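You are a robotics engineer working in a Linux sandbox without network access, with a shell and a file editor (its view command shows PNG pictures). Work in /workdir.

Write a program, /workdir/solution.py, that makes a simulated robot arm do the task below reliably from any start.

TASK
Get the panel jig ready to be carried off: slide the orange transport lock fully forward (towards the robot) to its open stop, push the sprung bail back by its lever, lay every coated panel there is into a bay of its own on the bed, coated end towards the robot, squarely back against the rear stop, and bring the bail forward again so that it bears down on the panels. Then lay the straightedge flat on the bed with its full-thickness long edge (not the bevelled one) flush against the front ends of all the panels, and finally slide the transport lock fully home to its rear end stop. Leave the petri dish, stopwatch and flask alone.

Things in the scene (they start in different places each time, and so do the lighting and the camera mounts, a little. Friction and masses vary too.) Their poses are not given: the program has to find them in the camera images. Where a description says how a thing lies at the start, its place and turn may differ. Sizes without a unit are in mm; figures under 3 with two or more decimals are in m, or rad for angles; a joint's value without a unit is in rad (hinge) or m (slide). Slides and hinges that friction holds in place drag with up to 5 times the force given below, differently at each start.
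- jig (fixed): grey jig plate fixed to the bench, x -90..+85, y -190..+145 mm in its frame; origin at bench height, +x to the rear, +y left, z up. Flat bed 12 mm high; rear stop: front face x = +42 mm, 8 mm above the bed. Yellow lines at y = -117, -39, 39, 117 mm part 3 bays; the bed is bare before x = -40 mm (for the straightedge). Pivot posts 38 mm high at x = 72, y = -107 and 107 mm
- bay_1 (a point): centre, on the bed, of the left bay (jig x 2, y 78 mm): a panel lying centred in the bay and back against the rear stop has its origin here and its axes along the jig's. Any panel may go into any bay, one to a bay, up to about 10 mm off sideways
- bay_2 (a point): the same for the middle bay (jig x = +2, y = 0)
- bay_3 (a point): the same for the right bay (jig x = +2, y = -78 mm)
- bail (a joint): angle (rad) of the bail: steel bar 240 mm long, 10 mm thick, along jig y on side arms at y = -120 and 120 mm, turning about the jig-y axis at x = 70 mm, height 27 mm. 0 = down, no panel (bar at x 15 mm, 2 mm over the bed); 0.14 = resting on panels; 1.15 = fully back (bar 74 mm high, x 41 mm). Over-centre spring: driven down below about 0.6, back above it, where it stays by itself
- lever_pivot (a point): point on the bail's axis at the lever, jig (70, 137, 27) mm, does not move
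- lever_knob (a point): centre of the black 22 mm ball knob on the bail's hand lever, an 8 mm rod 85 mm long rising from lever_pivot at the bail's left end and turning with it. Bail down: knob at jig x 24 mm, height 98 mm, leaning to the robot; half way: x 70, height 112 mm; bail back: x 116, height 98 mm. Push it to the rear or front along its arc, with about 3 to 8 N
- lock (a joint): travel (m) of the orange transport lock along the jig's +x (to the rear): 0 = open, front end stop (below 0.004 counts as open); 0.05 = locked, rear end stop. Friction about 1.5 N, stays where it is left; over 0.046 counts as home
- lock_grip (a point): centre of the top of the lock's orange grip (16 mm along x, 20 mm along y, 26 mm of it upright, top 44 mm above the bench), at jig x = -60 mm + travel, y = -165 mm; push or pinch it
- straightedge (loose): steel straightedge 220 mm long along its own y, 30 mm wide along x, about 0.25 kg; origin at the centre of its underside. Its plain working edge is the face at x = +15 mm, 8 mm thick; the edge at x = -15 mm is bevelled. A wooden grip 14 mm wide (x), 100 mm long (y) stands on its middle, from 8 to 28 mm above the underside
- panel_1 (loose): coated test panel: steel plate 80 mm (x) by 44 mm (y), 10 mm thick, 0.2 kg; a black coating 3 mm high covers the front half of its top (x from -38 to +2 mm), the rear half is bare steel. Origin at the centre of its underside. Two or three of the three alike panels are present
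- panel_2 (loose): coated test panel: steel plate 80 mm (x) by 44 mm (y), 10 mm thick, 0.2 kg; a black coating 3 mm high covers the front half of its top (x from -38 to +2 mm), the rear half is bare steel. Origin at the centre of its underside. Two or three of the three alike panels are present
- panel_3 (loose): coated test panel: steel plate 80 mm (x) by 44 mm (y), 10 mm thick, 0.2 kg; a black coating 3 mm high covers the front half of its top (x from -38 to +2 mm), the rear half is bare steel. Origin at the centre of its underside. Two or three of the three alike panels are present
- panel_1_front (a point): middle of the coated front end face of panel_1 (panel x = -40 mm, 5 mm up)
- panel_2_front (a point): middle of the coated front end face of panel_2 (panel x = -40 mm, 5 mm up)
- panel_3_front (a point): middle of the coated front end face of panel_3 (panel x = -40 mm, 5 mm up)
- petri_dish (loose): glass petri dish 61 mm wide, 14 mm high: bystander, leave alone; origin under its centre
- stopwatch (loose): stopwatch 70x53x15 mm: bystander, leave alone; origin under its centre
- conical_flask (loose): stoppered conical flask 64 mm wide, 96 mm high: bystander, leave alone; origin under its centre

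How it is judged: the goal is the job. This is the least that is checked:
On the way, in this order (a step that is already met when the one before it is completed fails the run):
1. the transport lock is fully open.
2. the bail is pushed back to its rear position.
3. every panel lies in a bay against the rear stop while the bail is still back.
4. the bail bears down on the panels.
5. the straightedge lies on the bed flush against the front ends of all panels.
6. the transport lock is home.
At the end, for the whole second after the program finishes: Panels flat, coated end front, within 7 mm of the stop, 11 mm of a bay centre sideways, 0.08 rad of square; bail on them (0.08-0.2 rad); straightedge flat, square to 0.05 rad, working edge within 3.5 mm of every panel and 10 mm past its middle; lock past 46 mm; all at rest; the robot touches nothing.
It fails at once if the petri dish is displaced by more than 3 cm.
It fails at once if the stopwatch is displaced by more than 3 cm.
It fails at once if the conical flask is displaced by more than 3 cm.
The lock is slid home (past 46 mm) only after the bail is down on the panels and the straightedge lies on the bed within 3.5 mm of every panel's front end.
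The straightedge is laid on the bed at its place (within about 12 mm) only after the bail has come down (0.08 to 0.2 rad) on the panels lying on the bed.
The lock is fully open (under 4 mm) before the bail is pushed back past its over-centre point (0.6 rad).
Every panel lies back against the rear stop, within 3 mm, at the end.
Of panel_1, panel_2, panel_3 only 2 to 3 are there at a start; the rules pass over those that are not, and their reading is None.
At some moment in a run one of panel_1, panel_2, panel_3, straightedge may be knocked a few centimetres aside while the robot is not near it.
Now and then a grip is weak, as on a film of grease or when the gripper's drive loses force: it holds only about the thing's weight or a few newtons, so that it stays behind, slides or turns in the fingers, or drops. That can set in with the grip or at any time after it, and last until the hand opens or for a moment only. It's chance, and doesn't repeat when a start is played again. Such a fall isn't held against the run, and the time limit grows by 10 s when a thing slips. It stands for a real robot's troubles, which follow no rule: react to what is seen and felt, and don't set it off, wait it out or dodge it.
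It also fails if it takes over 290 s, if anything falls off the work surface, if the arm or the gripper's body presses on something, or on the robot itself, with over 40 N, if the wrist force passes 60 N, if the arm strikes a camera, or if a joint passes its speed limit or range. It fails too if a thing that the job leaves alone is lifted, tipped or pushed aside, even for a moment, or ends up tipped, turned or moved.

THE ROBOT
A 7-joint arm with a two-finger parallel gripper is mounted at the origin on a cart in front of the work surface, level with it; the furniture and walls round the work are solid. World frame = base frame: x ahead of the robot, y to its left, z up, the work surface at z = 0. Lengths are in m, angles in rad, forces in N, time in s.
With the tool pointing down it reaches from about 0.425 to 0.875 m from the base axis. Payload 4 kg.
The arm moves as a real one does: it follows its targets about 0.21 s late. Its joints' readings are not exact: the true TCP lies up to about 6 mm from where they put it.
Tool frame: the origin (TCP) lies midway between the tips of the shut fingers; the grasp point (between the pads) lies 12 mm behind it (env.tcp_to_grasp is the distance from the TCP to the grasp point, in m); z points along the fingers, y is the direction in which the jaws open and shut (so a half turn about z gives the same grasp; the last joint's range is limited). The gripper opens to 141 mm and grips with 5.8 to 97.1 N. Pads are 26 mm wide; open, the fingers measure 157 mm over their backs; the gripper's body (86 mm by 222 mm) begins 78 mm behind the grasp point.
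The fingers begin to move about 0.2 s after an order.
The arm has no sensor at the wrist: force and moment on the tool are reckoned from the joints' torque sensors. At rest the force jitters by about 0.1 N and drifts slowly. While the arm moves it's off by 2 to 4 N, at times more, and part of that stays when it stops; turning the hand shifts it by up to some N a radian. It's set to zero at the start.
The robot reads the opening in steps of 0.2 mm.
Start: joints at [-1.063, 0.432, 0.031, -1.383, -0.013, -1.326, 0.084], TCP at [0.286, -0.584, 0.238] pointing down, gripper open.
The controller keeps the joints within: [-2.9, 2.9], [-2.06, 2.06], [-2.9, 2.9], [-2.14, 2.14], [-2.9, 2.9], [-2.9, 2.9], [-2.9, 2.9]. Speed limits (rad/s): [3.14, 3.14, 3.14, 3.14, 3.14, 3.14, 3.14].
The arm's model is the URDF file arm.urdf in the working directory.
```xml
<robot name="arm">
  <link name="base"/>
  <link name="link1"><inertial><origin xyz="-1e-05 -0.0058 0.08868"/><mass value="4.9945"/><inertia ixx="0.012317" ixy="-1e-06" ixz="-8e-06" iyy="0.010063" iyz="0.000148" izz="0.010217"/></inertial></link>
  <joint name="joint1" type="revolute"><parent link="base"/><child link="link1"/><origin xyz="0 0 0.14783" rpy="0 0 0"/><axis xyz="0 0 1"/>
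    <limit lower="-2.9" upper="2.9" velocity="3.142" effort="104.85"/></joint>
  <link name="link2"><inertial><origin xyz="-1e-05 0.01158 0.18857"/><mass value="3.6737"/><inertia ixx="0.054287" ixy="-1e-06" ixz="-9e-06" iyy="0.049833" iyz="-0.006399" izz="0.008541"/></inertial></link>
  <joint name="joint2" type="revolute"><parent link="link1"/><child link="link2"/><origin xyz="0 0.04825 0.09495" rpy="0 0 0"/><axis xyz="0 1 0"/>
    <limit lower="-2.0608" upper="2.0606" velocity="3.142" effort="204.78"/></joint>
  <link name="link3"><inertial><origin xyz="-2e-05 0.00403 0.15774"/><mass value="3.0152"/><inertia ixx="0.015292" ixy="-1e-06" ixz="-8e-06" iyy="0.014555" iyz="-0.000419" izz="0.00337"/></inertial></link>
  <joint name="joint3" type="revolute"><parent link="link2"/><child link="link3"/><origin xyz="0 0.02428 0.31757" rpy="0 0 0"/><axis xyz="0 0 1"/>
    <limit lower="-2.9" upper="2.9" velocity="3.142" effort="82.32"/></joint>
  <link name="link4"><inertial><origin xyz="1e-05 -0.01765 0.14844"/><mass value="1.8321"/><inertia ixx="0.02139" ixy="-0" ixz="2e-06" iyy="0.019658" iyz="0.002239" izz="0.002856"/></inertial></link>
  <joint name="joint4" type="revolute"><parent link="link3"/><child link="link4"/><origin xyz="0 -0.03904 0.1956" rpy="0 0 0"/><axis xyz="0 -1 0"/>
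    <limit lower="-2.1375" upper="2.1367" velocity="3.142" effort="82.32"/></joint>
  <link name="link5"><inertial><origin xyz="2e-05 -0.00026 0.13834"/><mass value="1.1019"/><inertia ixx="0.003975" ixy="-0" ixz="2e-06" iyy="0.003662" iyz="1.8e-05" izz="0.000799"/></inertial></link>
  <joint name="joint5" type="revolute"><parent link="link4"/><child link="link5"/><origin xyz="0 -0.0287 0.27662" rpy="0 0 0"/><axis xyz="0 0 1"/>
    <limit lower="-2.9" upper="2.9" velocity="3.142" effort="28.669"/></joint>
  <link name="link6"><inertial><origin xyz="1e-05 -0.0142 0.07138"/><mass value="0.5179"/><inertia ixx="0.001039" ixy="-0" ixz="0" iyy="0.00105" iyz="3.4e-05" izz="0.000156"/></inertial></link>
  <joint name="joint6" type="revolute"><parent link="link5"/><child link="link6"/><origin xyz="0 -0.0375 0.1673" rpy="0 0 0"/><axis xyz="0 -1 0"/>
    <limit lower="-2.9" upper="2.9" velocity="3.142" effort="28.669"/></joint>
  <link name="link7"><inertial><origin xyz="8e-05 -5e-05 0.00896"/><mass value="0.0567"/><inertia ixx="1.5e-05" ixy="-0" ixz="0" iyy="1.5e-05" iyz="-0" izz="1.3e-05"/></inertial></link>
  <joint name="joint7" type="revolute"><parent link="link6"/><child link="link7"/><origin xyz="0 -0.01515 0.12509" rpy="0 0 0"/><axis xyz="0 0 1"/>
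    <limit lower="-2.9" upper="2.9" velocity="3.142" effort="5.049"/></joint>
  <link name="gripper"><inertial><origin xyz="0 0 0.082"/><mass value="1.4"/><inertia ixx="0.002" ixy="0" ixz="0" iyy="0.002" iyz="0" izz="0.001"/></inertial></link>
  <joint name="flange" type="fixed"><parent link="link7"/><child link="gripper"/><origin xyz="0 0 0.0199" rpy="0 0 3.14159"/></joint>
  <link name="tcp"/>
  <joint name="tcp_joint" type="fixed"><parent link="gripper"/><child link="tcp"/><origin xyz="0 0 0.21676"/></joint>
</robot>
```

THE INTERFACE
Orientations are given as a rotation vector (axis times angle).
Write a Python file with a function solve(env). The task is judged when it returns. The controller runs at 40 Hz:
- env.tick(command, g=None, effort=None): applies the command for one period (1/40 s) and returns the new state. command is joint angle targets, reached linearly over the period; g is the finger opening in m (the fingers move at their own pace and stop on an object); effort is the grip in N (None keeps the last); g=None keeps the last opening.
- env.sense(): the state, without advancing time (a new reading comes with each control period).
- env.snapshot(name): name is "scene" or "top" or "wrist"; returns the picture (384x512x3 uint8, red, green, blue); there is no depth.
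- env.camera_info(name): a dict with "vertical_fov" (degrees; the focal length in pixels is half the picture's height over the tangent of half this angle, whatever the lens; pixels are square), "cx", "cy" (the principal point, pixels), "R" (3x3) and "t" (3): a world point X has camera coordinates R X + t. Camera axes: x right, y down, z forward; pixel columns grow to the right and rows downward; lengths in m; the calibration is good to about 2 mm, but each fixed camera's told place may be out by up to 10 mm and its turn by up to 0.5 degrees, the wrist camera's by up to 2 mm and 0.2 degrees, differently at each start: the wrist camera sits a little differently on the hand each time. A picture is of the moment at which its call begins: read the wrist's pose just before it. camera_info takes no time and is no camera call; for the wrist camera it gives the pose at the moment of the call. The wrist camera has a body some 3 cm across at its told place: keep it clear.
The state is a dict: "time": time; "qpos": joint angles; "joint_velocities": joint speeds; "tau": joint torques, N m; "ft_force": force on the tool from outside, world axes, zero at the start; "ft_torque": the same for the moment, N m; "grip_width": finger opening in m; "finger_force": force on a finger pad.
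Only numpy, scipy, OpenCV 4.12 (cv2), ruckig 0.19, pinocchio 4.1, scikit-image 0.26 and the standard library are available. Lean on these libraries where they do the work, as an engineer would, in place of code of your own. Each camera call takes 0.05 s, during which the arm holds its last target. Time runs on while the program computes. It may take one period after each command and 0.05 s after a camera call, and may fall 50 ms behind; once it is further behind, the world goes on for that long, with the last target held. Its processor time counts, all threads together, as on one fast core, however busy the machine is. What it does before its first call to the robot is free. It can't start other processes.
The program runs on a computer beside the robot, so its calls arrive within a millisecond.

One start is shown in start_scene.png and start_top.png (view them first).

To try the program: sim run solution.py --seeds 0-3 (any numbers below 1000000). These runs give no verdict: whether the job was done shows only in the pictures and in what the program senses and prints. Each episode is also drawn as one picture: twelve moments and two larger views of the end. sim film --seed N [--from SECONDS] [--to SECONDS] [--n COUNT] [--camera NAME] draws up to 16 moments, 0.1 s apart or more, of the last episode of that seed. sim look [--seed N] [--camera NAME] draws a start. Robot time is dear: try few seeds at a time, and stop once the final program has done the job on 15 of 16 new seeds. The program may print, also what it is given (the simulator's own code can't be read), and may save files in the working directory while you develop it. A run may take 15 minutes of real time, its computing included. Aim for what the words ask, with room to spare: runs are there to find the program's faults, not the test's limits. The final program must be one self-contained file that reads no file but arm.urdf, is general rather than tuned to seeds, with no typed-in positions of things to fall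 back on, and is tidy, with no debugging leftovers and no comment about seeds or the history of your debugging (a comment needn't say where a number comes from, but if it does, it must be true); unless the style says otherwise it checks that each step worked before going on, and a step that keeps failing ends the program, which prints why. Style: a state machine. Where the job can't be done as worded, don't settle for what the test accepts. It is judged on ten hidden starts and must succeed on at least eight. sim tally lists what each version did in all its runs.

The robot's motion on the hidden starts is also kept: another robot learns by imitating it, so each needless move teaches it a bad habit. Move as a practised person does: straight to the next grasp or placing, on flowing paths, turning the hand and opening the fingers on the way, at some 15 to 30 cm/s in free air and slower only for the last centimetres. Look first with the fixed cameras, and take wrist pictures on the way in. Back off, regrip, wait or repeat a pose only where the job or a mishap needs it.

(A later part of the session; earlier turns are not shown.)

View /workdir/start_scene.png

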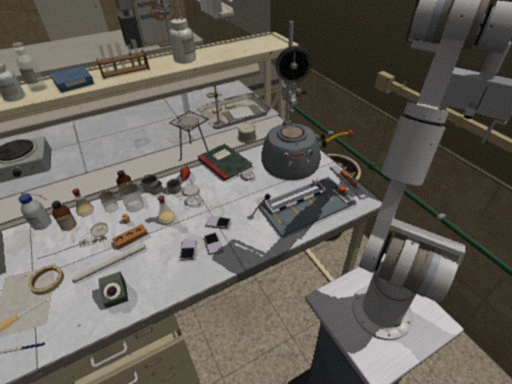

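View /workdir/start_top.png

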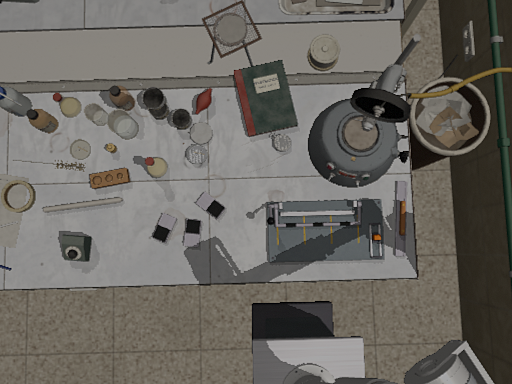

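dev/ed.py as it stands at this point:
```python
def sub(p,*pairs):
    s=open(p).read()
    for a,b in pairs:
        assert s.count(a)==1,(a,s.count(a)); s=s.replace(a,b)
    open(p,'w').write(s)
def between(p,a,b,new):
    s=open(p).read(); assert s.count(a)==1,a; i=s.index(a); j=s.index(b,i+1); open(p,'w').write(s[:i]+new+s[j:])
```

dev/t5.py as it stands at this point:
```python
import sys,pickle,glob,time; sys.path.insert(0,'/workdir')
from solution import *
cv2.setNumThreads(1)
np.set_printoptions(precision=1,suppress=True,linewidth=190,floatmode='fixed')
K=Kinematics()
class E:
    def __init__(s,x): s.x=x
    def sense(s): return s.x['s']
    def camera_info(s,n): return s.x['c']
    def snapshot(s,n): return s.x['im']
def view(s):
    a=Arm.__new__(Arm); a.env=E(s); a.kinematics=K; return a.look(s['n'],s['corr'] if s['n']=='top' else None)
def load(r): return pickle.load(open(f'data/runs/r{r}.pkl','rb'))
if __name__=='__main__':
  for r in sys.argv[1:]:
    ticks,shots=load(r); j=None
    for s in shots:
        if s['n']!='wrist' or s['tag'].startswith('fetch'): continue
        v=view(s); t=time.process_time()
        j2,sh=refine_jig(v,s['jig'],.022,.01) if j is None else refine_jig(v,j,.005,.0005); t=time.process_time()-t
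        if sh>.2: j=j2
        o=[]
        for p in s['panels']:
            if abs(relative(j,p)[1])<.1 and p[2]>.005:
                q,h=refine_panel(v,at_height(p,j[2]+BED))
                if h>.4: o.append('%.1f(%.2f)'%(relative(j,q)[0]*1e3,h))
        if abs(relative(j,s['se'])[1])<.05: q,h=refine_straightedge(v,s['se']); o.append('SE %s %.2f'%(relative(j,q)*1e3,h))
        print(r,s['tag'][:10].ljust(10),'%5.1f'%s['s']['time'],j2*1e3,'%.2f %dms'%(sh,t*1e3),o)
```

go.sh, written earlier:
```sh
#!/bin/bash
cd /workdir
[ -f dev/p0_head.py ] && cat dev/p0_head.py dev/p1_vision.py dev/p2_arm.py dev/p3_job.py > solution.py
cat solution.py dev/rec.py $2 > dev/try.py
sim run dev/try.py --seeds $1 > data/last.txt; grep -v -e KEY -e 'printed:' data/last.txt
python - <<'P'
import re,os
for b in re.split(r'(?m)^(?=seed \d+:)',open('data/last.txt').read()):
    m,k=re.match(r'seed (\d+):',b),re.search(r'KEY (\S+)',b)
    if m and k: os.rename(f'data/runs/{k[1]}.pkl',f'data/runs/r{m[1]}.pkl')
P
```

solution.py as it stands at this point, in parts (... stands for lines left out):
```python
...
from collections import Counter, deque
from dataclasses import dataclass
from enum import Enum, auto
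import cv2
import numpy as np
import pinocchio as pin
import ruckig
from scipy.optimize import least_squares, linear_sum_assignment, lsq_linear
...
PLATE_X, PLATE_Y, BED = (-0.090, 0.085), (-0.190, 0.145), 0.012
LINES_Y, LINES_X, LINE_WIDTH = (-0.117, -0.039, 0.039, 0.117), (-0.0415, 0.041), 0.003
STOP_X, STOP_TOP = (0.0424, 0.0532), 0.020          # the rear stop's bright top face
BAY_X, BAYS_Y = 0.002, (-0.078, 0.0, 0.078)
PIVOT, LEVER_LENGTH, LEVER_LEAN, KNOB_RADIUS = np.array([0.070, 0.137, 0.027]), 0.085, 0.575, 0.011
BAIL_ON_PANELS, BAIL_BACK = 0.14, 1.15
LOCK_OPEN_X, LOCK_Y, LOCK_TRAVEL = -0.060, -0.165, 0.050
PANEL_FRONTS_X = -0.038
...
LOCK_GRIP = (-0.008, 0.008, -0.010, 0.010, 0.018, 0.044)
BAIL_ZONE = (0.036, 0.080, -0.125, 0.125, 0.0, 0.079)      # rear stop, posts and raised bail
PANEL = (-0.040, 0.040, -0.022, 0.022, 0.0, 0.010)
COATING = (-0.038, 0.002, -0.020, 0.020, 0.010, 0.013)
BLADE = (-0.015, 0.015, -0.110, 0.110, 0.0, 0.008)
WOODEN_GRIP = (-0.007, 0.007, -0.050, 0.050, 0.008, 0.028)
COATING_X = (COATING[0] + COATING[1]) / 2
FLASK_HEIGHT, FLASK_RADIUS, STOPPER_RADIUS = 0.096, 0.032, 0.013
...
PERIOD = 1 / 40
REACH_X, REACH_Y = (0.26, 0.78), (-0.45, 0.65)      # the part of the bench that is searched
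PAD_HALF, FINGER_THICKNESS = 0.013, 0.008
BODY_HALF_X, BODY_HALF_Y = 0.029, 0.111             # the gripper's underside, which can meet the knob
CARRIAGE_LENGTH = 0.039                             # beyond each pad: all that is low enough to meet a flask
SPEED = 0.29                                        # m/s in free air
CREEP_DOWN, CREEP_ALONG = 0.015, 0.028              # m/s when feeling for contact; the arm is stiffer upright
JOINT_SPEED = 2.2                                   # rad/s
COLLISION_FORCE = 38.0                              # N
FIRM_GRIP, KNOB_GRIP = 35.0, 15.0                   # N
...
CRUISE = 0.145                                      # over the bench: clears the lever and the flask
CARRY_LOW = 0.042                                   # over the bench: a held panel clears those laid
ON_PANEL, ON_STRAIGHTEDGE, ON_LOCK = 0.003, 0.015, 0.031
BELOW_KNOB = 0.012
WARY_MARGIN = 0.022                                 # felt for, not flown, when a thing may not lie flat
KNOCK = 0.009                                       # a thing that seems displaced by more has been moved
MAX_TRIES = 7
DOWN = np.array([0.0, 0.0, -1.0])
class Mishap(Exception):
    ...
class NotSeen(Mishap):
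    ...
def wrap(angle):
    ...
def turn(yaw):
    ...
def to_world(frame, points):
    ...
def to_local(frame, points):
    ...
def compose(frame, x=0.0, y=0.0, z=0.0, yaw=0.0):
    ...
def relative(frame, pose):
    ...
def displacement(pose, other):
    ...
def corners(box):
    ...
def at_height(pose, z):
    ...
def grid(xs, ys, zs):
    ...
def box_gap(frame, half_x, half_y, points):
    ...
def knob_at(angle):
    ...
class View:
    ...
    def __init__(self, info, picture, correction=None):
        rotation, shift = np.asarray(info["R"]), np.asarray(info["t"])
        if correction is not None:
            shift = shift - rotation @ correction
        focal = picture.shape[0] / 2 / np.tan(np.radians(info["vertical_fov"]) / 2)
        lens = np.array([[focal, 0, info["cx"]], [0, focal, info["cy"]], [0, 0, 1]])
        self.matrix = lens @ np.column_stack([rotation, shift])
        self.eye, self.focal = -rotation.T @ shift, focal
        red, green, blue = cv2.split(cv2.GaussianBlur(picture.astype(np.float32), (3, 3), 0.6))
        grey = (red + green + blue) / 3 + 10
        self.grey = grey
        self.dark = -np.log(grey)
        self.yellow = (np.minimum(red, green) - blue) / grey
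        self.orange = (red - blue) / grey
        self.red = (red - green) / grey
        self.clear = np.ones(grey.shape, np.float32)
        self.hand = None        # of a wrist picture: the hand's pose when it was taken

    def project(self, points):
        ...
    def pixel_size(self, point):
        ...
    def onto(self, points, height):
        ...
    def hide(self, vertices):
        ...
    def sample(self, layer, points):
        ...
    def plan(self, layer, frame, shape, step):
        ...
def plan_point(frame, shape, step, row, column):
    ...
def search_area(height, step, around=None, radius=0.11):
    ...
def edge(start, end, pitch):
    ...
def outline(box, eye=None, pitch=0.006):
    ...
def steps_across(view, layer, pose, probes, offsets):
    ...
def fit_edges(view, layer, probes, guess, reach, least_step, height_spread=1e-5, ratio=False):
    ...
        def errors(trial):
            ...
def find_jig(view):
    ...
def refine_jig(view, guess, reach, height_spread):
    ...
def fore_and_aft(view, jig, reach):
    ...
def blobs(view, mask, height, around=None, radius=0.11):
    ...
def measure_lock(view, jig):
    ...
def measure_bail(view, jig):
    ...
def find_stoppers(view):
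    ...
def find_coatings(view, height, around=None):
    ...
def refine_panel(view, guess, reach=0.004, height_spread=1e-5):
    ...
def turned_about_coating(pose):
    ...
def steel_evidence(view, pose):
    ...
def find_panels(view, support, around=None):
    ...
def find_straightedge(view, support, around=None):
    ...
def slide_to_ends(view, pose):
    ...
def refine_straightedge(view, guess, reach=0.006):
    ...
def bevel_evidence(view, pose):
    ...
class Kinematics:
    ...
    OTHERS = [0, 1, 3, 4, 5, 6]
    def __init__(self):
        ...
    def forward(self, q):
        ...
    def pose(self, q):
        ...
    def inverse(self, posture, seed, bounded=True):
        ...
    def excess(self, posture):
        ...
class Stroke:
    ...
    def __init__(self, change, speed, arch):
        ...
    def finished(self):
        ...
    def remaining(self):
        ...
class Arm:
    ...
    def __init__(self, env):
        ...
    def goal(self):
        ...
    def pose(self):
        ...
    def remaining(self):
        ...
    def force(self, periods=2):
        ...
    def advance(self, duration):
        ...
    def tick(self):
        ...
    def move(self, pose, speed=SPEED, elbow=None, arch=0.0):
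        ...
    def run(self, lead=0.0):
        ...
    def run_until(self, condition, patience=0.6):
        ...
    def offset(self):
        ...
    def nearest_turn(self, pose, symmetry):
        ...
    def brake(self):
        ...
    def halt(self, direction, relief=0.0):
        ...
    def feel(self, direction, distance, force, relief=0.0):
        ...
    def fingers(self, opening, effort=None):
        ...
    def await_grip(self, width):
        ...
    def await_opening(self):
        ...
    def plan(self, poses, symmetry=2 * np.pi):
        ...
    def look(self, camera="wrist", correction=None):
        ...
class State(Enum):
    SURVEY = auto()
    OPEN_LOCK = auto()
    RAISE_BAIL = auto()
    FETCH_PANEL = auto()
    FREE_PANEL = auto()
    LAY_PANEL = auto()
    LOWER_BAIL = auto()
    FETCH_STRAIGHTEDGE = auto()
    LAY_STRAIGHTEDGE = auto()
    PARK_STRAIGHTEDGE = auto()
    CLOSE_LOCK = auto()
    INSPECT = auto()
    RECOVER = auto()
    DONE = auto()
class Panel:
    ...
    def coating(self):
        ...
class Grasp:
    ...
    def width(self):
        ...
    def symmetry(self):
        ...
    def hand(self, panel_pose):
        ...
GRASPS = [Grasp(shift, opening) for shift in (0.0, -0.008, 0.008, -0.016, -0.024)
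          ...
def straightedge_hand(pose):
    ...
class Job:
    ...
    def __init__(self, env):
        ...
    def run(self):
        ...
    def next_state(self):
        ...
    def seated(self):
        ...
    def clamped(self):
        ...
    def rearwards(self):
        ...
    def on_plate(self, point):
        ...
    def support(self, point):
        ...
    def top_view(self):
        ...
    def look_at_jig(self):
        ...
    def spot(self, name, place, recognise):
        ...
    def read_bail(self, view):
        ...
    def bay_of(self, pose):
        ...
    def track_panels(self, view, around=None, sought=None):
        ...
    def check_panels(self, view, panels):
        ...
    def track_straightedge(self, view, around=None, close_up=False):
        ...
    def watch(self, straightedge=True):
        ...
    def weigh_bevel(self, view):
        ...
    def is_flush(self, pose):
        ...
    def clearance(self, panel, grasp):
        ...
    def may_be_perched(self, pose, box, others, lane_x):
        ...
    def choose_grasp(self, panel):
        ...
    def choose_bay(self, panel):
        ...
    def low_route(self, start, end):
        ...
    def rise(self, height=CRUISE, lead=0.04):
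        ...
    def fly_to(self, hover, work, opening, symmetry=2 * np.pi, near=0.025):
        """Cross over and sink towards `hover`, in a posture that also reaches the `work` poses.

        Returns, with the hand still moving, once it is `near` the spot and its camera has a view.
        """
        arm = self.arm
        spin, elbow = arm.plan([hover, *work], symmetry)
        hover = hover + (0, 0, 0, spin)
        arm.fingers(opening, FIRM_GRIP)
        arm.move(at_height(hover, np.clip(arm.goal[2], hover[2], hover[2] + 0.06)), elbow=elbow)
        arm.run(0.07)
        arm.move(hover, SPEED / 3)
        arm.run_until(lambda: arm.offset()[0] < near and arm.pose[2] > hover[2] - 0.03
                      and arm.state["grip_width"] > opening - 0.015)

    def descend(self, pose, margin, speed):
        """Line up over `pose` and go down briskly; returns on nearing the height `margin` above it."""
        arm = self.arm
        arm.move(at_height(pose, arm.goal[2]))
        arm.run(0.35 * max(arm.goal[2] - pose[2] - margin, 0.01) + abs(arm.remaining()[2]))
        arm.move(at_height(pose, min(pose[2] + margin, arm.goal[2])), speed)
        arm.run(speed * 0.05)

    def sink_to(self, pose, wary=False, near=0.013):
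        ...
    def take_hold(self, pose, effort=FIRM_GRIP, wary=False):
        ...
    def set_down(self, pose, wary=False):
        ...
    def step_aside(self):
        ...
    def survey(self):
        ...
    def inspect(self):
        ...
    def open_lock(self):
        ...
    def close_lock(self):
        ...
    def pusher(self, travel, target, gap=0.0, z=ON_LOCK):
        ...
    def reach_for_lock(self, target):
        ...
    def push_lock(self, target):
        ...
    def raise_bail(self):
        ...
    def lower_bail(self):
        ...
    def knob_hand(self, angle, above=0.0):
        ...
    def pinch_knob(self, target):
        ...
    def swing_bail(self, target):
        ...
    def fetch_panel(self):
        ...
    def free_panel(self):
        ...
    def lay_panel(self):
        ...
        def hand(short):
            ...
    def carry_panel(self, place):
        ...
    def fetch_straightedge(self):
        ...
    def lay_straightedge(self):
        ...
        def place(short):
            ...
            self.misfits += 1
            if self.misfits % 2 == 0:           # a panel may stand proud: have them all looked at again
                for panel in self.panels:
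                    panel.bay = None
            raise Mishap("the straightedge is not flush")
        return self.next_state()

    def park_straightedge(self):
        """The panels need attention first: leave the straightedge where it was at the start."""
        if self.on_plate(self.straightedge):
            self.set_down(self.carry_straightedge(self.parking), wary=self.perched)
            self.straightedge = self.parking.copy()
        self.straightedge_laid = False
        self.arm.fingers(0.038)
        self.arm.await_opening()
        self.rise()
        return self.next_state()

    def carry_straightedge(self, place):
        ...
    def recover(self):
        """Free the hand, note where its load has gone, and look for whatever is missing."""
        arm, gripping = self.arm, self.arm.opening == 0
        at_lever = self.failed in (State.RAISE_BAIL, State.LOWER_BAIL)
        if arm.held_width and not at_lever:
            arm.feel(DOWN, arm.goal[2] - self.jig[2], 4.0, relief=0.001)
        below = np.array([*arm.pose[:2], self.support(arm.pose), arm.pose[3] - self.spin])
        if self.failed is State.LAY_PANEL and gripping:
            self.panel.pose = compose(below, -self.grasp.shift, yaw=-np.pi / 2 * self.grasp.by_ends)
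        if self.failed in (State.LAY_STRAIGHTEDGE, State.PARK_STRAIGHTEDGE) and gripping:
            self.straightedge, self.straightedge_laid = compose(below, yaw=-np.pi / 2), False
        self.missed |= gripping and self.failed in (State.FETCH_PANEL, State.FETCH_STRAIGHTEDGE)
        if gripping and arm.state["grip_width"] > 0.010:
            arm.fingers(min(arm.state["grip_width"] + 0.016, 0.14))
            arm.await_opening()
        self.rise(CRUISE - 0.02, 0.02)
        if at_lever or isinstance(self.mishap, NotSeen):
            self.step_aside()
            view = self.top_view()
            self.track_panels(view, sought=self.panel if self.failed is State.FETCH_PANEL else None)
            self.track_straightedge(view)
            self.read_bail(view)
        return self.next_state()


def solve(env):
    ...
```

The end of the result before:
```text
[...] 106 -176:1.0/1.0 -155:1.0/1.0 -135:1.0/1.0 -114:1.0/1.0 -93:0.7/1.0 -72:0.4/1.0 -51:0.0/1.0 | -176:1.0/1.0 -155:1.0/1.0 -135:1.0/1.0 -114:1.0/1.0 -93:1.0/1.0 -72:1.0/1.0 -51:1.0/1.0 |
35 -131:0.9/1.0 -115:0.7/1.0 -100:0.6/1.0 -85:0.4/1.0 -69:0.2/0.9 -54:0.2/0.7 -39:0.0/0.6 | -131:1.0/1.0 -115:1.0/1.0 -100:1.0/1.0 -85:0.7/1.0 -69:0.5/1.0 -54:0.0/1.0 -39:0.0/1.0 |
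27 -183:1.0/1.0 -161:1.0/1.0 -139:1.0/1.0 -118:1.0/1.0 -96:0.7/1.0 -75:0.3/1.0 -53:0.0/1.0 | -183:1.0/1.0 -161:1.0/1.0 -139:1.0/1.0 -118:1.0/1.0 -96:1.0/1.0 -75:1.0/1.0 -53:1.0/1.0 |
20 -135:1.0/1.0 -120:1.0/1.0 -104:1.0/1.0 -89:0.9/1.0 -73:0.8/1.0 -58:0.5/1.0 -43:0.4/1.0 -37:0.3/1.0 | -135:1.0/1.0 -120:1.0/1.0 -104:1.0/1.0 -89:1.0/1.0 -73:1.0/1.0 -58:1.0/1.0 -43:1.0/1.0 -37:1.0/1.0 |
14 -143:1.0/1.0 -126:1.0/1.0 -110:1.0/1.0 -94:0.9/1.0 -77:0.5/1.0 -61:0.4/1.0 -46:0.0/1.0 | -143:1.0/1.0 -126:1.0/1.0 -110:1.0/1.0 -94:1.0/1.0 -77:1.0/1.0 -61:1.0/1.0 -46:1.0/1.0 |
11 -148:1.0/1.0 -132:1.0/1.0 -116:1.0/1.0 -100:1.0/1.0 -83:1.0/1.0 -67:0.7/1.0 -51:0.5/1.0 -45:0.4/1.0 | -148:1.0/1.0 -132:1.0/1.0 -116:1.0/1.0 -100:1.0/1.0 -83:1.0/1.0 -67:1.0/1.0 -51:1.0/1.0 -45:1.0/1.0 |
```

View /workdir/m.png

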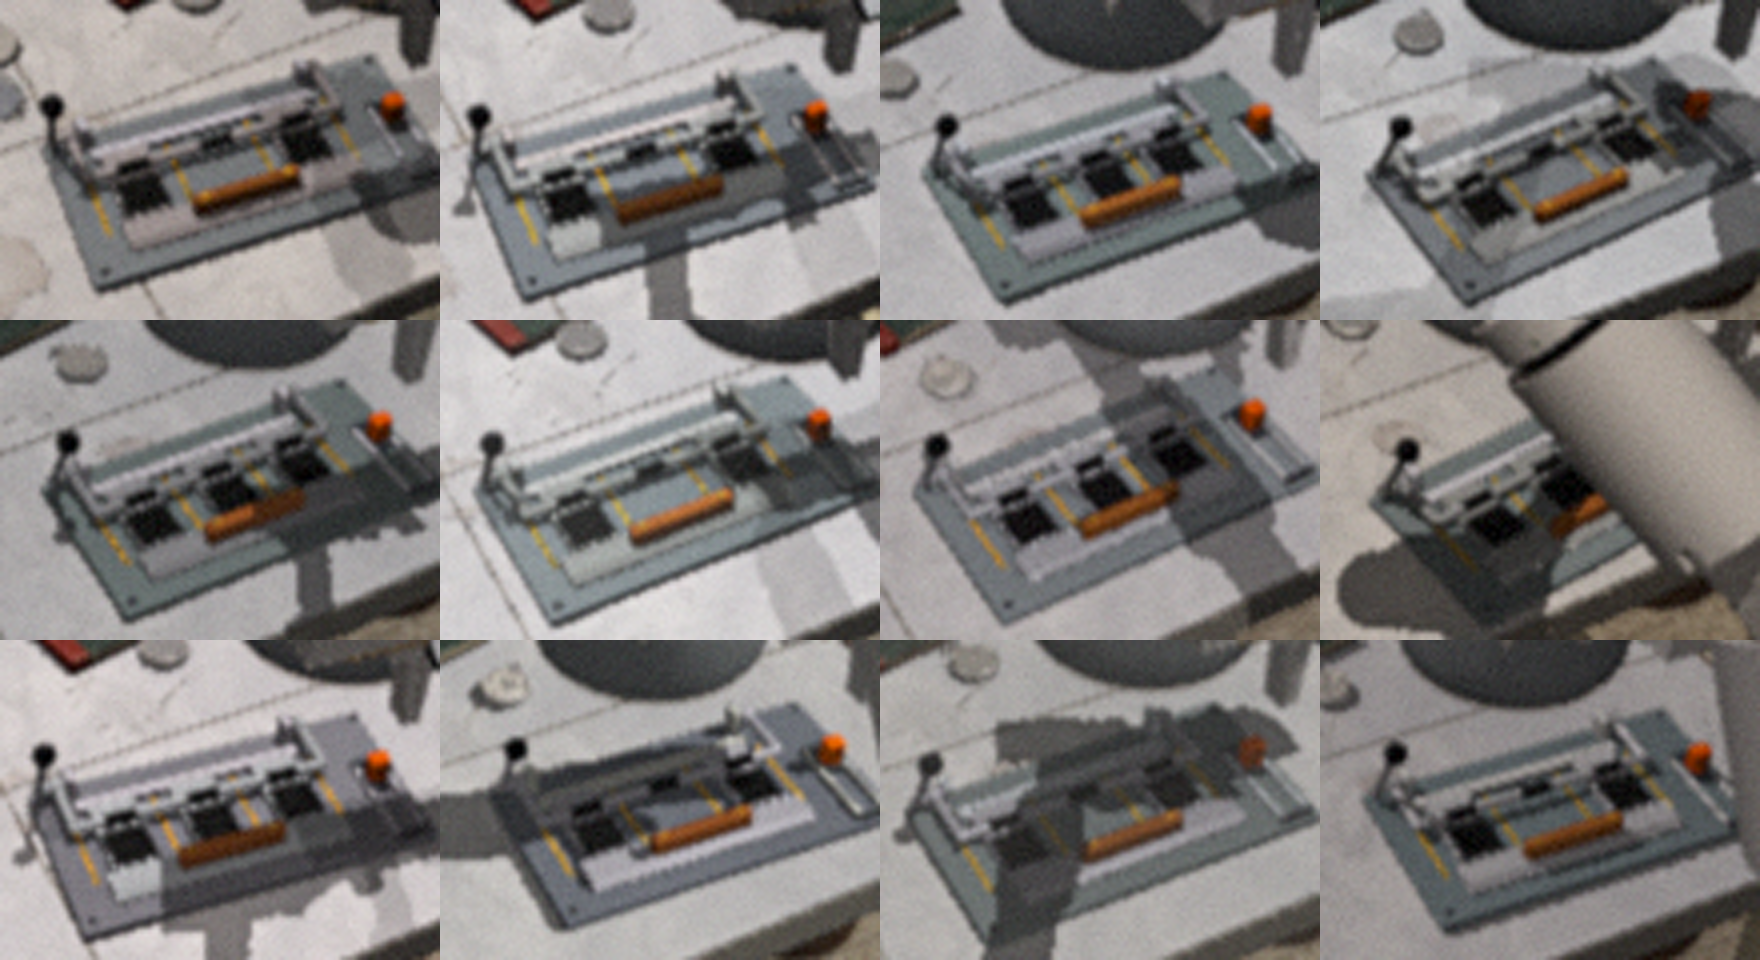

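```bash
cd /workdir && python - <<'E'
import sys; sys.path.insert(0,'dev')
from ed import *
P='solution.py'
sub(P,
("""        arm = self.arm
        self.carry_straightedge(place(0.010))
        view = self.look_at_jig()
        expected = compose(view.hand, z=-ON_STRAIGHTEDGE, yaw=-self.spin - np.pi / 2)
        pose, share = refine_straightedge(view, expected)
        askew = self.perched or share < 0.15 or displacement(expected, pose) > 0.006
        self.straightedge = place(0.014 if askew else 0.006)
""","""        def in_hand(view):
            return compose(view.hand, z=-ON_STRAIGHTEDGE, yaw=-self.spin - np.pi / 2)

        arm = self.arm
        self.carry_straightedge(place(0.010))
        top = self.top_view()
        top.hide(to_world(in_hand(top), corners(BLADE)))
        self.check_panels(top, self.panels)
        view = self.look_at_jig()
        pose, share = refine_straightedge(view, in_hand(view))
        askew = self.perched or share < 0.15 or displacement(in_hand(view), pose) > 0.006
        self.straightedge = place(0.014 if askew else 0.006)
        if not self.clamped:
            return State.PARK_STRAIGHTEDGE
"""),
("""        self.arm.fingers(0.038)
        self.arm.await_opening()
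""","""        self.arm.fingers(0.038)
        self.arm.tick()
        self.watch(straightedge=False)
        self.arm.await_opening()
"""),
("""        if arm.held_width and not at_lever:
""","""        if arm.held_width and self.failed is State.LAY_STRAIGHTEDGE and self.on_plate(self.straightedge):
            self.perched = True
            return State.PARK_STRAIGHTEDGE
        if arm.held_width and not at_lever:
"""),
('''"""Free the hand, note where its load has gone, and look for whatever is missing."""''',
'''"""Free the hand, note where its load has gone, and look for whatever is missing.

        A straightedge that met something on the bed is taken off again, to uncover what it was.
        """'''),
('''"""The panels need attention first: leave the straightedge where it was at the start."""''','''"""The bed needs attention first: leave the straightedge where it was at the start."""'''),
("self.hand = None        # of a wrist picture: the hand's pose when it was taken","self.hand = None        # the hand's pose when the picture was taken"),
)
E
grep -n "def park_straightedge" -A16 solution.py; dev/go.sh 105,107-109
```

```text
1358:    def park_straightedge(self):
1359-        """The bed needs attention first: leave the straightedge where it was at the start."""
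1360-        if self.on_plate(self.straightedge):
1361-            self.set_down(self.carry_straightedge(self.parking), wary=self.perched)
1362-            self.straightedge = self.parking.copy()
1363-        self.straightedge_laid = False
1364-        self.arm.fingers(0.038)
1365-        self.arm.tick()
1366-        self.watch(straightedge=False)
1367-        self.arm.await_opening()
1368-        self.rise()
1369-        return self.next_state()
1370-
1371-    def carry_straightedge(self, place):
1372-        """Take the straightedge over the lock to above `place`; returns the hand's pose for that place.
1373-
1374-        It is drawn forwards before it is turned, so that its ends stay in front of the jig's rear edge.
seed 105: ran (60.83 s, 0.42 s of it while the program computed)
  peaks (forces smoothed over 0.04 s; joint_speed as a share of its limit): {'wrist_N': 23.94, 'joint_speed': 0.7}
    sur@0 opeloc@0 [-38.9 -165.4 30.7] raibai@6 fetpan@10 laypan@12 [-3.9 -77.4 16.6] [1.8 -77.2 16.6] fetpan@16 laypan@19 [-3.6 78.4 16.4] [1.9 79.0 16.4] lowbai@23 fetstr@26 bev-0.30 laystr@29 parstr@31 [-64.3 -276.3 15.2] raibai@34 fetpan@39 laypan@41 [-3.3 78.3 15.5] [1.3 79.7 15.5] lowbai@44 fetstr@48 bev0.23 laystr@51 [-59.0 0.4 27.7] [-53.1 -0.5 27.7] cloloc@55 [-30.6 -165.5 30.1] ins@59
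    end 59.3 jig [ 0.5007  0.1049 -0.0017 -0.001 ] bail 0.14 elbow -0.45
    panels [[2.1, -80.4, 12.0, 11.3], [1.2, 78.1, 12.0, 7.2]] edge [-53.1   1.5  12.   -4.8]
seed 107: ran (46.13 s, 0.31 s of it while the program computed)
  peaks (forces smoothed over 0.04 s; joint_speed as a share of its limit): {'wrist_N': 25.13, 'joint_speed': 0.71}
    sur@0 opeloc@0 [-38.6 -163.7 30.2] raibai@5 fetpan@9 laypan@11 [-3.5 -78.4 15.9] [2.3 -78.5 15.9] fetpan@15 laypan@18 [-3.2 0.5 15.7] [1.7 0.5 15.7] fetpan@22 laypan@25 [-3.5 78.0 16.1] [2.2 78.9 16.1] lowbai@29 fetstr@33 bev-0.18 laystr@36 [-58.8 -0.0 27.8] [-52.3 -1.0 27.9] cloloc@40 [-29.9 -165.3 30.2] ins@44
    end 44.6 jig [ 0.4873  0.0449 -0.0021  0.0568] bail 0.14 elbow -0.45
    panels [[1.5, 78.8, 12.0, 1.3], [1.5, -0.1, 12.0, -1.6], [1.8, -79.0, 12.0, 2.3]] edge [-52.6  -0.6  12.    3. ]
seed 108: ran (40.96 s, 0.51 s of it while the program computed)
  peaks (forces smoothed over 0.04 s; joint_speed as a share of its limit): {'wrist_N': 26.59, 'joint_speed': 0.71}
    sur@0 opeloc@0 [-36.9 -164.3 30.4] raibai@5 fetpan@9 laypan@12 [-3.1 -78.1 15.8] [1.7 -77.9 15.8] fetpan@16 laypan@19 [-2.9 77.7 14.6] [1.4 78.3 14.8] lowbai@24 fetstr@27 bev-0.23 laystr@30 [-58.5 -0.4 27.3] [-52.6 -0.3 27.6] cloloc@35 [-28.6 -164.6 30.1] ins@39
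    end 39.4 jig [ 0.4527  0.0252 -0.0025  0.0257] bail 0.14 elbow -0.90
    panels [[1.5, -77.5, 12.0, 0.7], [1.4, 79.4, 12.0, -6.3]] edge [-53.4  -0.4  12.   -2.8]
seed 109: ran (47.23 s, 0.28 s of it while the program computed)
  peaks (forces smoothed over 0.04 s; joint_speed as a share of its limit): {'wrist_N': 24.78, 'joint_speed': 0.7}
    sur@0 opeloc@0 [-38.9 -164.5 31.5] raibai@5 fetpan@9 laypan@12 [-3.7 -77.9 17.2] [0.1 -77.9 17.2] fetpan@16 laypan@19 [-3.2 0.0 15.0] [1.2 0.7 15.0] fetpan@23 laypan@26 [-3.8 77.5 16.1] [3.6 79.5 16.1] lowbai@30 fetstr@34 bev-0.20 laystr@37 [-58.9 0.2 28.1] [-50.7 -1.2 28.2] cloloc@41 [-30.0 -164.9 30.8] ins@46
    end 45.7 jig [ 0.4808  0.0354 -0.0016 -0.0854] bail 0.14 elbow -0.75
    panels [[1.6, -1.1, 12.0, 0.2], [1.6, -79.8, 12.0, -2.4], [1.4, 77.5, 12.0, 3.2]] edge [-53.5  -1.7  12.    2.3]
seed 105 drawn, picture: /workdir/pics/film_112_105.png
seed 107 drawn, picture: /workdir/pics/film_112_107.png
seed 108 drawn, picture: /workdir/pics/film_112_108.png
seed 109 drawn, picture: /workdir/pics/film_112_109.png
4 run
```

```bash
cd /workdir && python dev/pl.py 109; python - <<'E'
import sys; sys.path.insert(0,'/workdir')
from solution import *
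K=Kinematics()
for x,y in((.37,-.04),(.40,.05),(.45,.15)):
  for yaw in(-1.57,1.57):
    print(x,y,yaw,min((round(K.excess(np.array([x,y,.03,yaw,e])),3),round(e,2)) for e in np.arange(-1.35,.91,.15)))
E
```

View /workdir/m.png

```text
max joint speed [0.9  0.43 0.31 0.63 0.46 0.58 2.19] 38.5333 cmd 2.2 38.2833 gaps [(38.7, 0.12)]
0.37 -0.04 -1.57 (np.float64(-0.04), np.float64(-1.35))
0.37 -0.04 1.57 (np.float64(-0.04), np.float64(-1.35))
0.4 0.05 -1.57 (np.float64(-0.11), np.float64(-1.35))
0.4 0.05 1.57 (np.float64(-0.11), np.float64(-1.35))
0.45 0.15 -1.57 (np.float64(-0.275), np.float64(-1.35))
0.45 0.15 1.57 (np.float64(-0.275), np.float64(-1.35))
```

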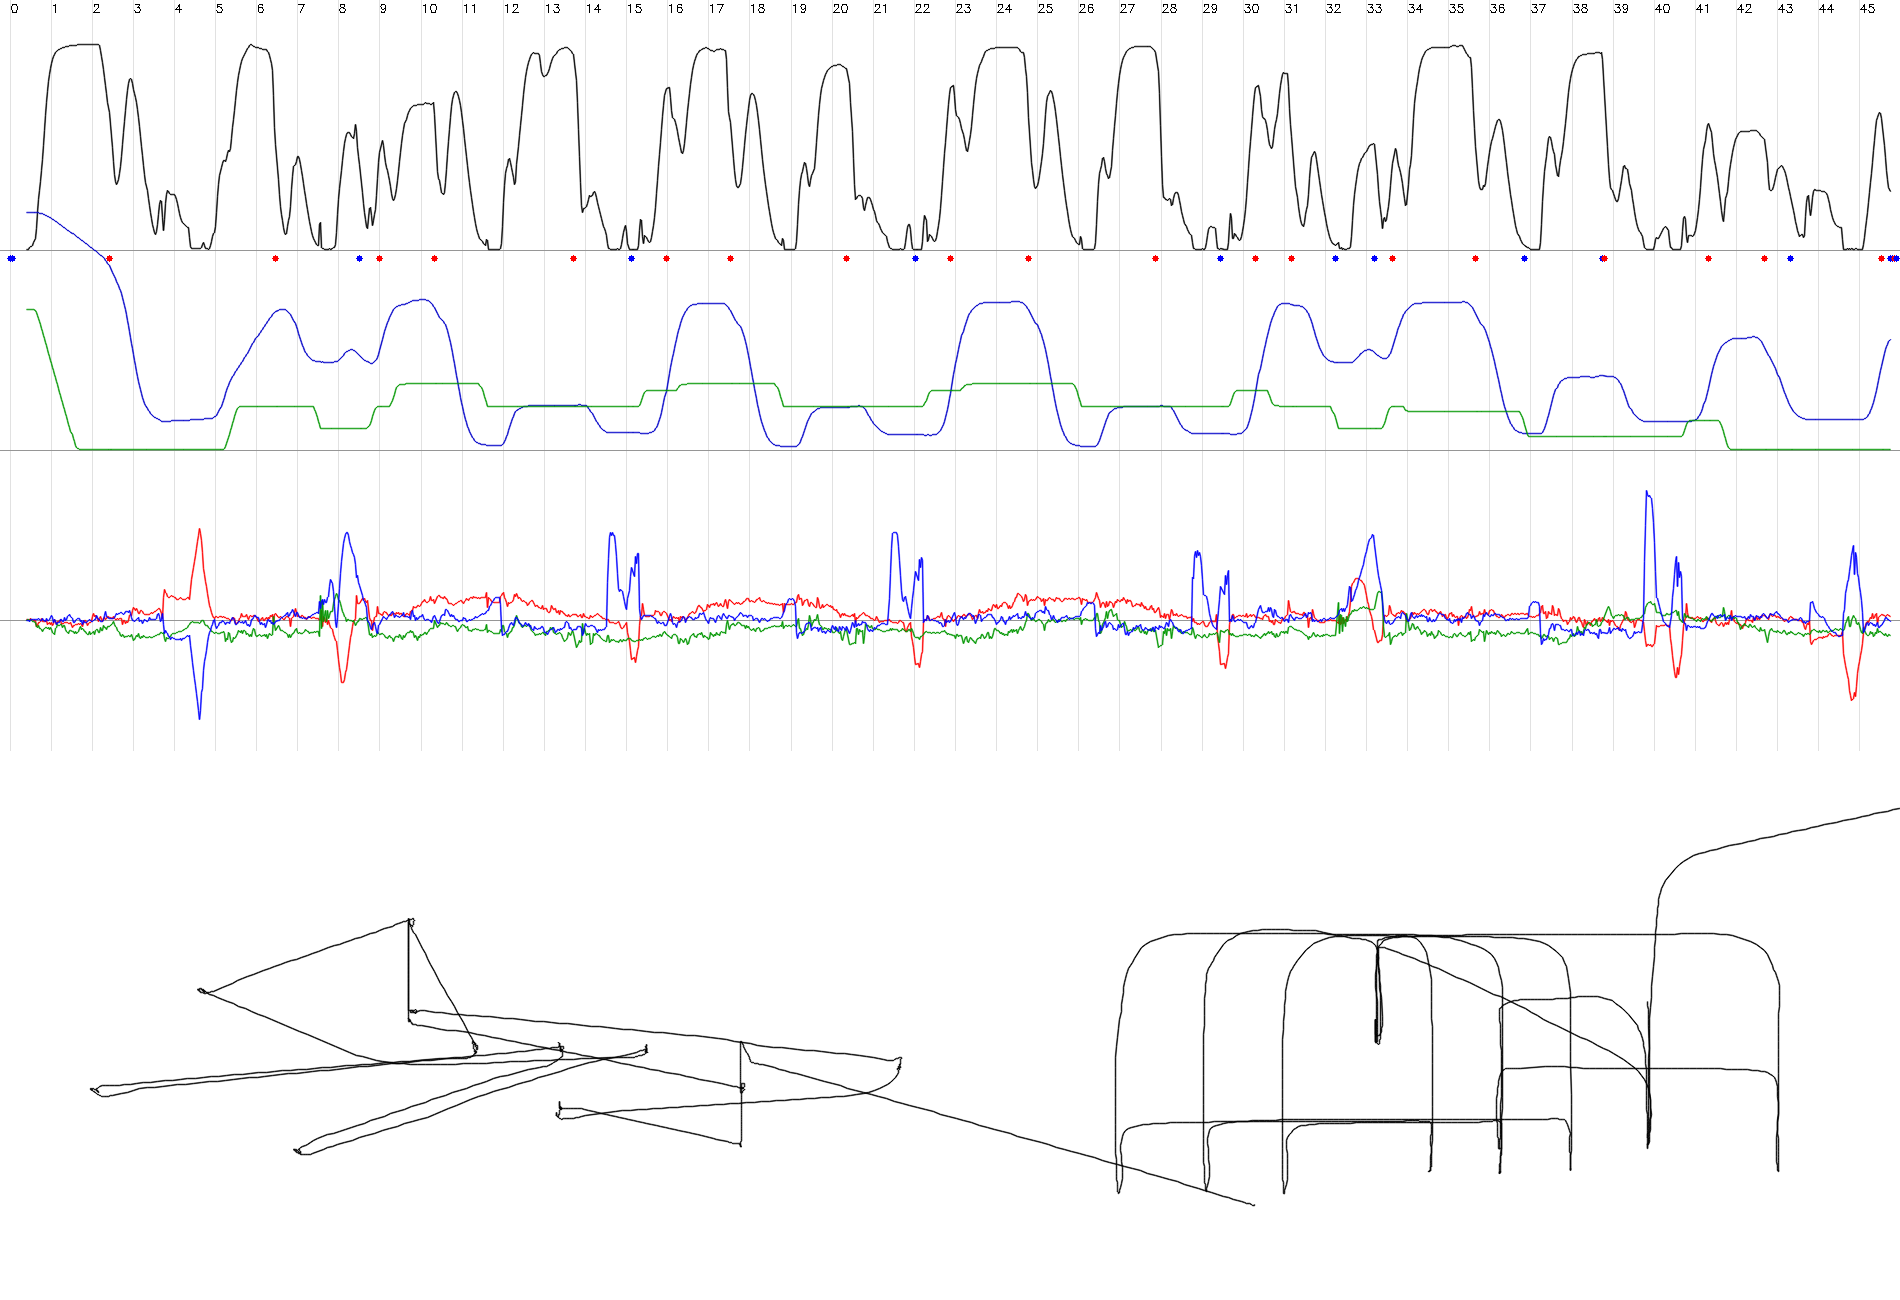

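```bash
cd /workdir && cat dev/t_survey.py; cat > dev/t14.py <<'E'
from t5 import *
import glob
for f in sorted(glob.glob('data/runs/r1??.pkl')):
    ticks,shots=pickle.load(open(f,'rb'))
    top,scene=view(shots[0]),view(shots[1]); job=Job.__new__(Job); job.jig=refine_jig(top,find_jig(top),.004,1e-5)[0]
    o=[]
    for score,poses,ev in find_panels(top,job.support):
        c=compose(poses[0],COATING_X)[:3]
        s2=[s for s,ot,_ in find_panels(scene,job.support,c) if np.linalg.norm(compose(ot[0],COATING_X)[:3]-c)<.035]
        o.append('%.2f+%.2f'%(score,sum(s2)/2))
    print(f[-8:-4],o,len(find_stoppers(top)))
E
python dev/t14.py; python dev/t_survey.py 2>&1 | tail -40 | cut -c1-160
```

```text
import sys,glob,pickle,time; sys.path.insert(0,'/workdir')
from solution import *
cv2.setNumThreads(1); np.set_printoptions(precision=3,suppress=True,linewidth=170)
class Env:
    def __init__(s,d): s.d=d
    def sense(s): return dict(qpos=np.array([-1.063, 0.432, 0.031, -1.383, -0.013, -1.326, 0.084]),grip_width=.14,ft_force=np.zeros(3),time=0)
    def camera_info(s,n): return s.d[n][0]
    def snapshot(s,n): return s.d[n][1]
for f in sorted(glob.glob('data/starts/*.pkl')):
    j=Job(Env(pickle.load(open(f,'rb')))); t=time.process_time(); j.survey(); t=time.process_time()-t; j.bail=BAIL_BACK
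    o=[]
    for p in j.panels:
        g=j.choose_grasp(p); r=j.low_route(p.pose,compose(j.jig,-.011,0)); t1=time.process_time(); sp,el=j.arm.plan([g.hand(p.pose),at_height(g.hand(p.pose),.088)]); t1=time.process_time()-t1
        o.append('(%d,%d) %s%d %s el%.1f %dms'%(*(relative(j.jig,p.pose)[:2]*1e3),'LEN' if g.by_ends else 's',g.shift*1e3,'HIGH' if r is None else len(r),el,t1*1e3))
    print(f[-7:-4],'%.2f'%t,j.jig,j.straightedge[:2],o)
r100 ['0.66+0.32', '0.60+0.31'] 1
r101 ['0.98+0.37', '0.97+0.27', '0.23+0.00'] 1
r102 ['0.73+0.47', '0.63+0.47', '0.60+0.27', '0.20+0.00'] 1
r103 ['0.90+0.32', '0.89+0.33', '0.25+0.09'] 1
r104 ['0.97+0.36', '0.97+0.35', '0.96+0.36', '0.25+0.00'] 1
r105 ['0.98+0.00', '0.94+0.28', '0.24+0.00', '0.23+0.00'] 1
r106 ['0.96+0.47', '0.95+0.48', '0.88+0.47'] 1
r107 ['0.97+0.33', '0.97+0.42', '0.90+0.34'] 1
r108 ['0.97+0.37', '0.94+0.45', '0.29+0.00'] 1
r109 ['0.98+0.33', '0.97+0.33', '0.97+0.45'] 1
000 0.93 [ 0.489  0.027  0.    -0.084] [ 0.509 -0.272] ['(-27,235) s0 0 el0.0 1ms', '(97,321) s0 1 el0.0 1ms', '(-18,335) s0 0 el0.0 1ms']
001 0.95 [ 0.454 -0.019  0.     0.129] [ 0.431 -0.268] ['(93,232) LEN0 1 el0.0 0ms', '(97,357) s0 1 el0.0 1ms']
002 1.05 [0.508 0.048 0.    0.032] [ 0.462 -0.266] ['(-8,284) s0 0 el0.0 10ms', '(32,379) s0 1 el0.0 1ms', '(-78,430) s0 0 el0.0 1ms']
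003 0.88 [ 0.437 -0.025  0.     0.104] [ 0.461 -0.281] ['(-14,332) s0 0 el0.0 1ms', '(49,551) s0 1 el0.0 1ms']
004 0.95 [ 0.463  0.004  0.    -0.097] [ 0.479 -0.263] ['(28,413) s0 1 el0.0 1ms', '(-11,270) s0 0 el0.0 1ms', '(-39,464) s0 0 el0.0 1ms']
005 1.31 [0.5   0.057 0.    0.053] [ 0.477 -0.259] ['(-93,316) s0 0 el0.0 1ms', '(40,227) s0 1 el0.0 1ms', '(81,376) s0 1 el0.0 0ms']
006 0.97 [0.474 0.051 0.    0.065] [ 0.452 -0.192] ['(50,400) s0 1 el0.0 1ms', '(-20,281) s0 0 el0.0 1ms', '(105,290) s0 1 el0.0 1ms']
007 1.09 [ 0.478  0.085  0.    -0.019] [ 0.464 -0.281] ['(-50,323) s0 0 el0.0 1ms', '(-34,422) s0 0 el0.0 1ms']
008 1.00 [0.466 0.002 0.    0.059] [ 0.454 -0.25 ] ['(-11,237) s0 0 el0.0 2ms', '(32,363) s0 1 el0.0 2ms', '(90,442) s0 1 el0.0 1ms']
009 1.05 [ 0.493 -0.035  0.    -0.001] [ 0.446 -0.286] ['(-33,519) s0 0 el0.0 1ms', '(27,374) s0 1 el0.0 2ms']
010 1.09 [ 0.501  0.133  0.    -0.078] [ 0.459 -0.209] ['(54,217) LEN0 1 el0.0 1ms', '(13,301) s0 1 el0.0 0ms']
011 1.16 [ 0.448 -0.034  0.    -0.019] [ 0.5   -0.285] ['(-58,261) s0 0 el-0.2 4ms', '(52,408) s0 1 el0.0 2ms']
012 0.88 [0.493 0.057 0.    0.051] [ 0.47  -0.264] ['(61,240) s0 1 el0.0 5ms', '(-46,304) s0 0 el0.0 0ms', '(-49,401) s0 0 el0.0 1ms']
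013 1.04 [ 0.488 -0.01   0.    -0.116] [ 0.458 -0.286] ['(-99,487) s0 0 el0.0 2ms', '(-117,311) s0 0 el0.0 9ms']
014 1.19 [0.47  0.062 0.    0.011] [ 0.446 -0.188] ['(177,156) s0 HIGH el0.0 1ms', '(32,243) s0 1 el0.0 16ms']
015 1.06 [ 0.482  0.037  0.    -0.113] [ 0.459 -0.274] ['(-78,302) s0 0 el0.0 0ms', '(35,328) s0 1 el0.0 0ms', '(-65,424) s0 0 el0.0 4ms']
016 0.99 [0.497 0.019 0.    0.009] [ 0.461 -0.284] ['(6,252) s0 1 el0.0 1ms', '(-102,334) s0 0 el0.0 6ms', '(-64,419) s0 0 el0.0 8ms']
017 1.18 [ 0.481  0.001 -0.    -0.046] [ 0.464 -0.257] ['(-122,234) s0 0 el-0.3 3ms', '(40,311) s0 1 el0.0 0ms']
018 1.09 [ 0.478  0.     0.    -0.051] [ 0.488 -0.271] ['(-104,427) s0 0 el0.0 1ms', '(-53,309) s0 0 el0.0 1ms', '(119,258) s0 1 el0.0 2ms']
019 1.01 [ 0.487  0.093  0.    -0.006] [ 0.454 -0.193] ['(-3,325) s0 0 el0.0 1ms', '(82,357) s0 1 el0.0 1ms']
020 0.85 [ 0.461 -0.032  0.    -0.044] [ 0.453 -0.274] ['(-14,403) s0 0 el0.0 1ms', '(40,270) s0 1 el0.0 1ms']
021 1.10 [ 0.497 -0.014  0.    -0.046] [ 0.464 -0.252] ['(-122,355) s0 0 el0.0 2ms', '(14,412) s0 1 el0.0 1ms']
022 0.82 [ 0.439 -0.045  0.    -0.03 ] [ 0.432 -0.289] ['(-4,250) s0 0 el0.0 1ms', '(84,305) s0 1 el0.0 1ms', '(91,473) s0 1 el0.0 2ms']
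023 0.82 [ 0.486  0.027  0.    -0.102] [ 0.442 -0.216] ['(-68,233) s0 0 el0.0 1ms', '(-1,320) s0 0 el0.0 5ms']
024 1.22 [0.463 0.056 0.    0.104] [ 0.451 -0.186] ['(42,349) s0 1 el0.0 4ms', '(91,232) LEN0 1 el0.0 2ms', '(-70,233) s0 0 el-0.0 2ms']
025 0.83 [ 0.476  0.09   0.    -0.011] [ 0.45  -0.252] ['(106,308) s0 1 el0.0 1ms', '(-18,303) s0 0 el0.0 0ms']
026 1.28 [0.45  0.045 0.    0.083] [ 0.434 -0.257] ['(2,317) s0 0 el0.0 1ms', '(144,211) s0 1 el-0.2 2ms', '(22,422) s0 1 el0.0 3ms']
027 0.99 [ 0.504  0.122  0.    -0.1  ] [ 0.456 -0.218] ['(-19,252) s0 0 el0.0 0ms', '(154,102) s0 HIGH el0.0 1ms', '(-48,364) s0 0 el0.0 3ms']
028 1.06 [0.494 0.003 0.    0.052] [ 0.444 -0.269] ['(-11,413) s0 0 el-0.2 3ms', '(-101,278) s0 0 el0.0 1ms', '(98,354) s0 1 el0.0 0ms']
029 1.00 [ 0.466  0.042  0.    -0.083] [ 0.44  -0.241] ['(-111,216) s0 0 el-0.2 3ms', '(-35,326) s0 0 el0.0 7ms']
030 1.13 [0.492 0.057 0.    0.143] [ 0.474 -0.288] ['(-96,226) s0 0 el-0.2 3ms', '(-12,370) s0 0 el0.0 2ms', '(106,300) s0 1 el-0.0 4ms']
031 0.89 [ 0.516  0.109  0.    -0.048] [ 0.446 -0.216] ['(-102,253) s0 0 el0.0 1ms', '(-64,388) s0 0 el0.0 1ms', '(30,268) s0 1 el0.0 0ms']
032 0.90 [ 0.472  0.074  0.    -0.008] [ 0.483 -0.23 ] ['(19,293) s0 1 el0.0 1ms', '(-82,224) s0 0 el0.0 0ms', '(4,455) s0 0 el0.0 0ms']
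033 0.75 [ 0.453 -0.02   0.    -0.067] [ 0.435 -0.279] ['(-103,354) s0 0 el0.0 1ms', '(17,311) s0 1 el0.0 0ms', '(31,428) s0 1 el0.0 1ms']
034 0.95 [0.459 0.008 0.    0.007] [0.637 0.554] ['(-24,274) s0 0 el0.0 0ms', '(122,394) s0 1 el0.0 0ms']
035 1.43 [ 0.425 -0.009  0.     0.128] [ 0.439 -0.264] ['(68,233) s0 1 el0.0 1ms', '(186,219) s0 1 el0.0 1ms', '(167,364) s0 1 el0.0 1ms']
```

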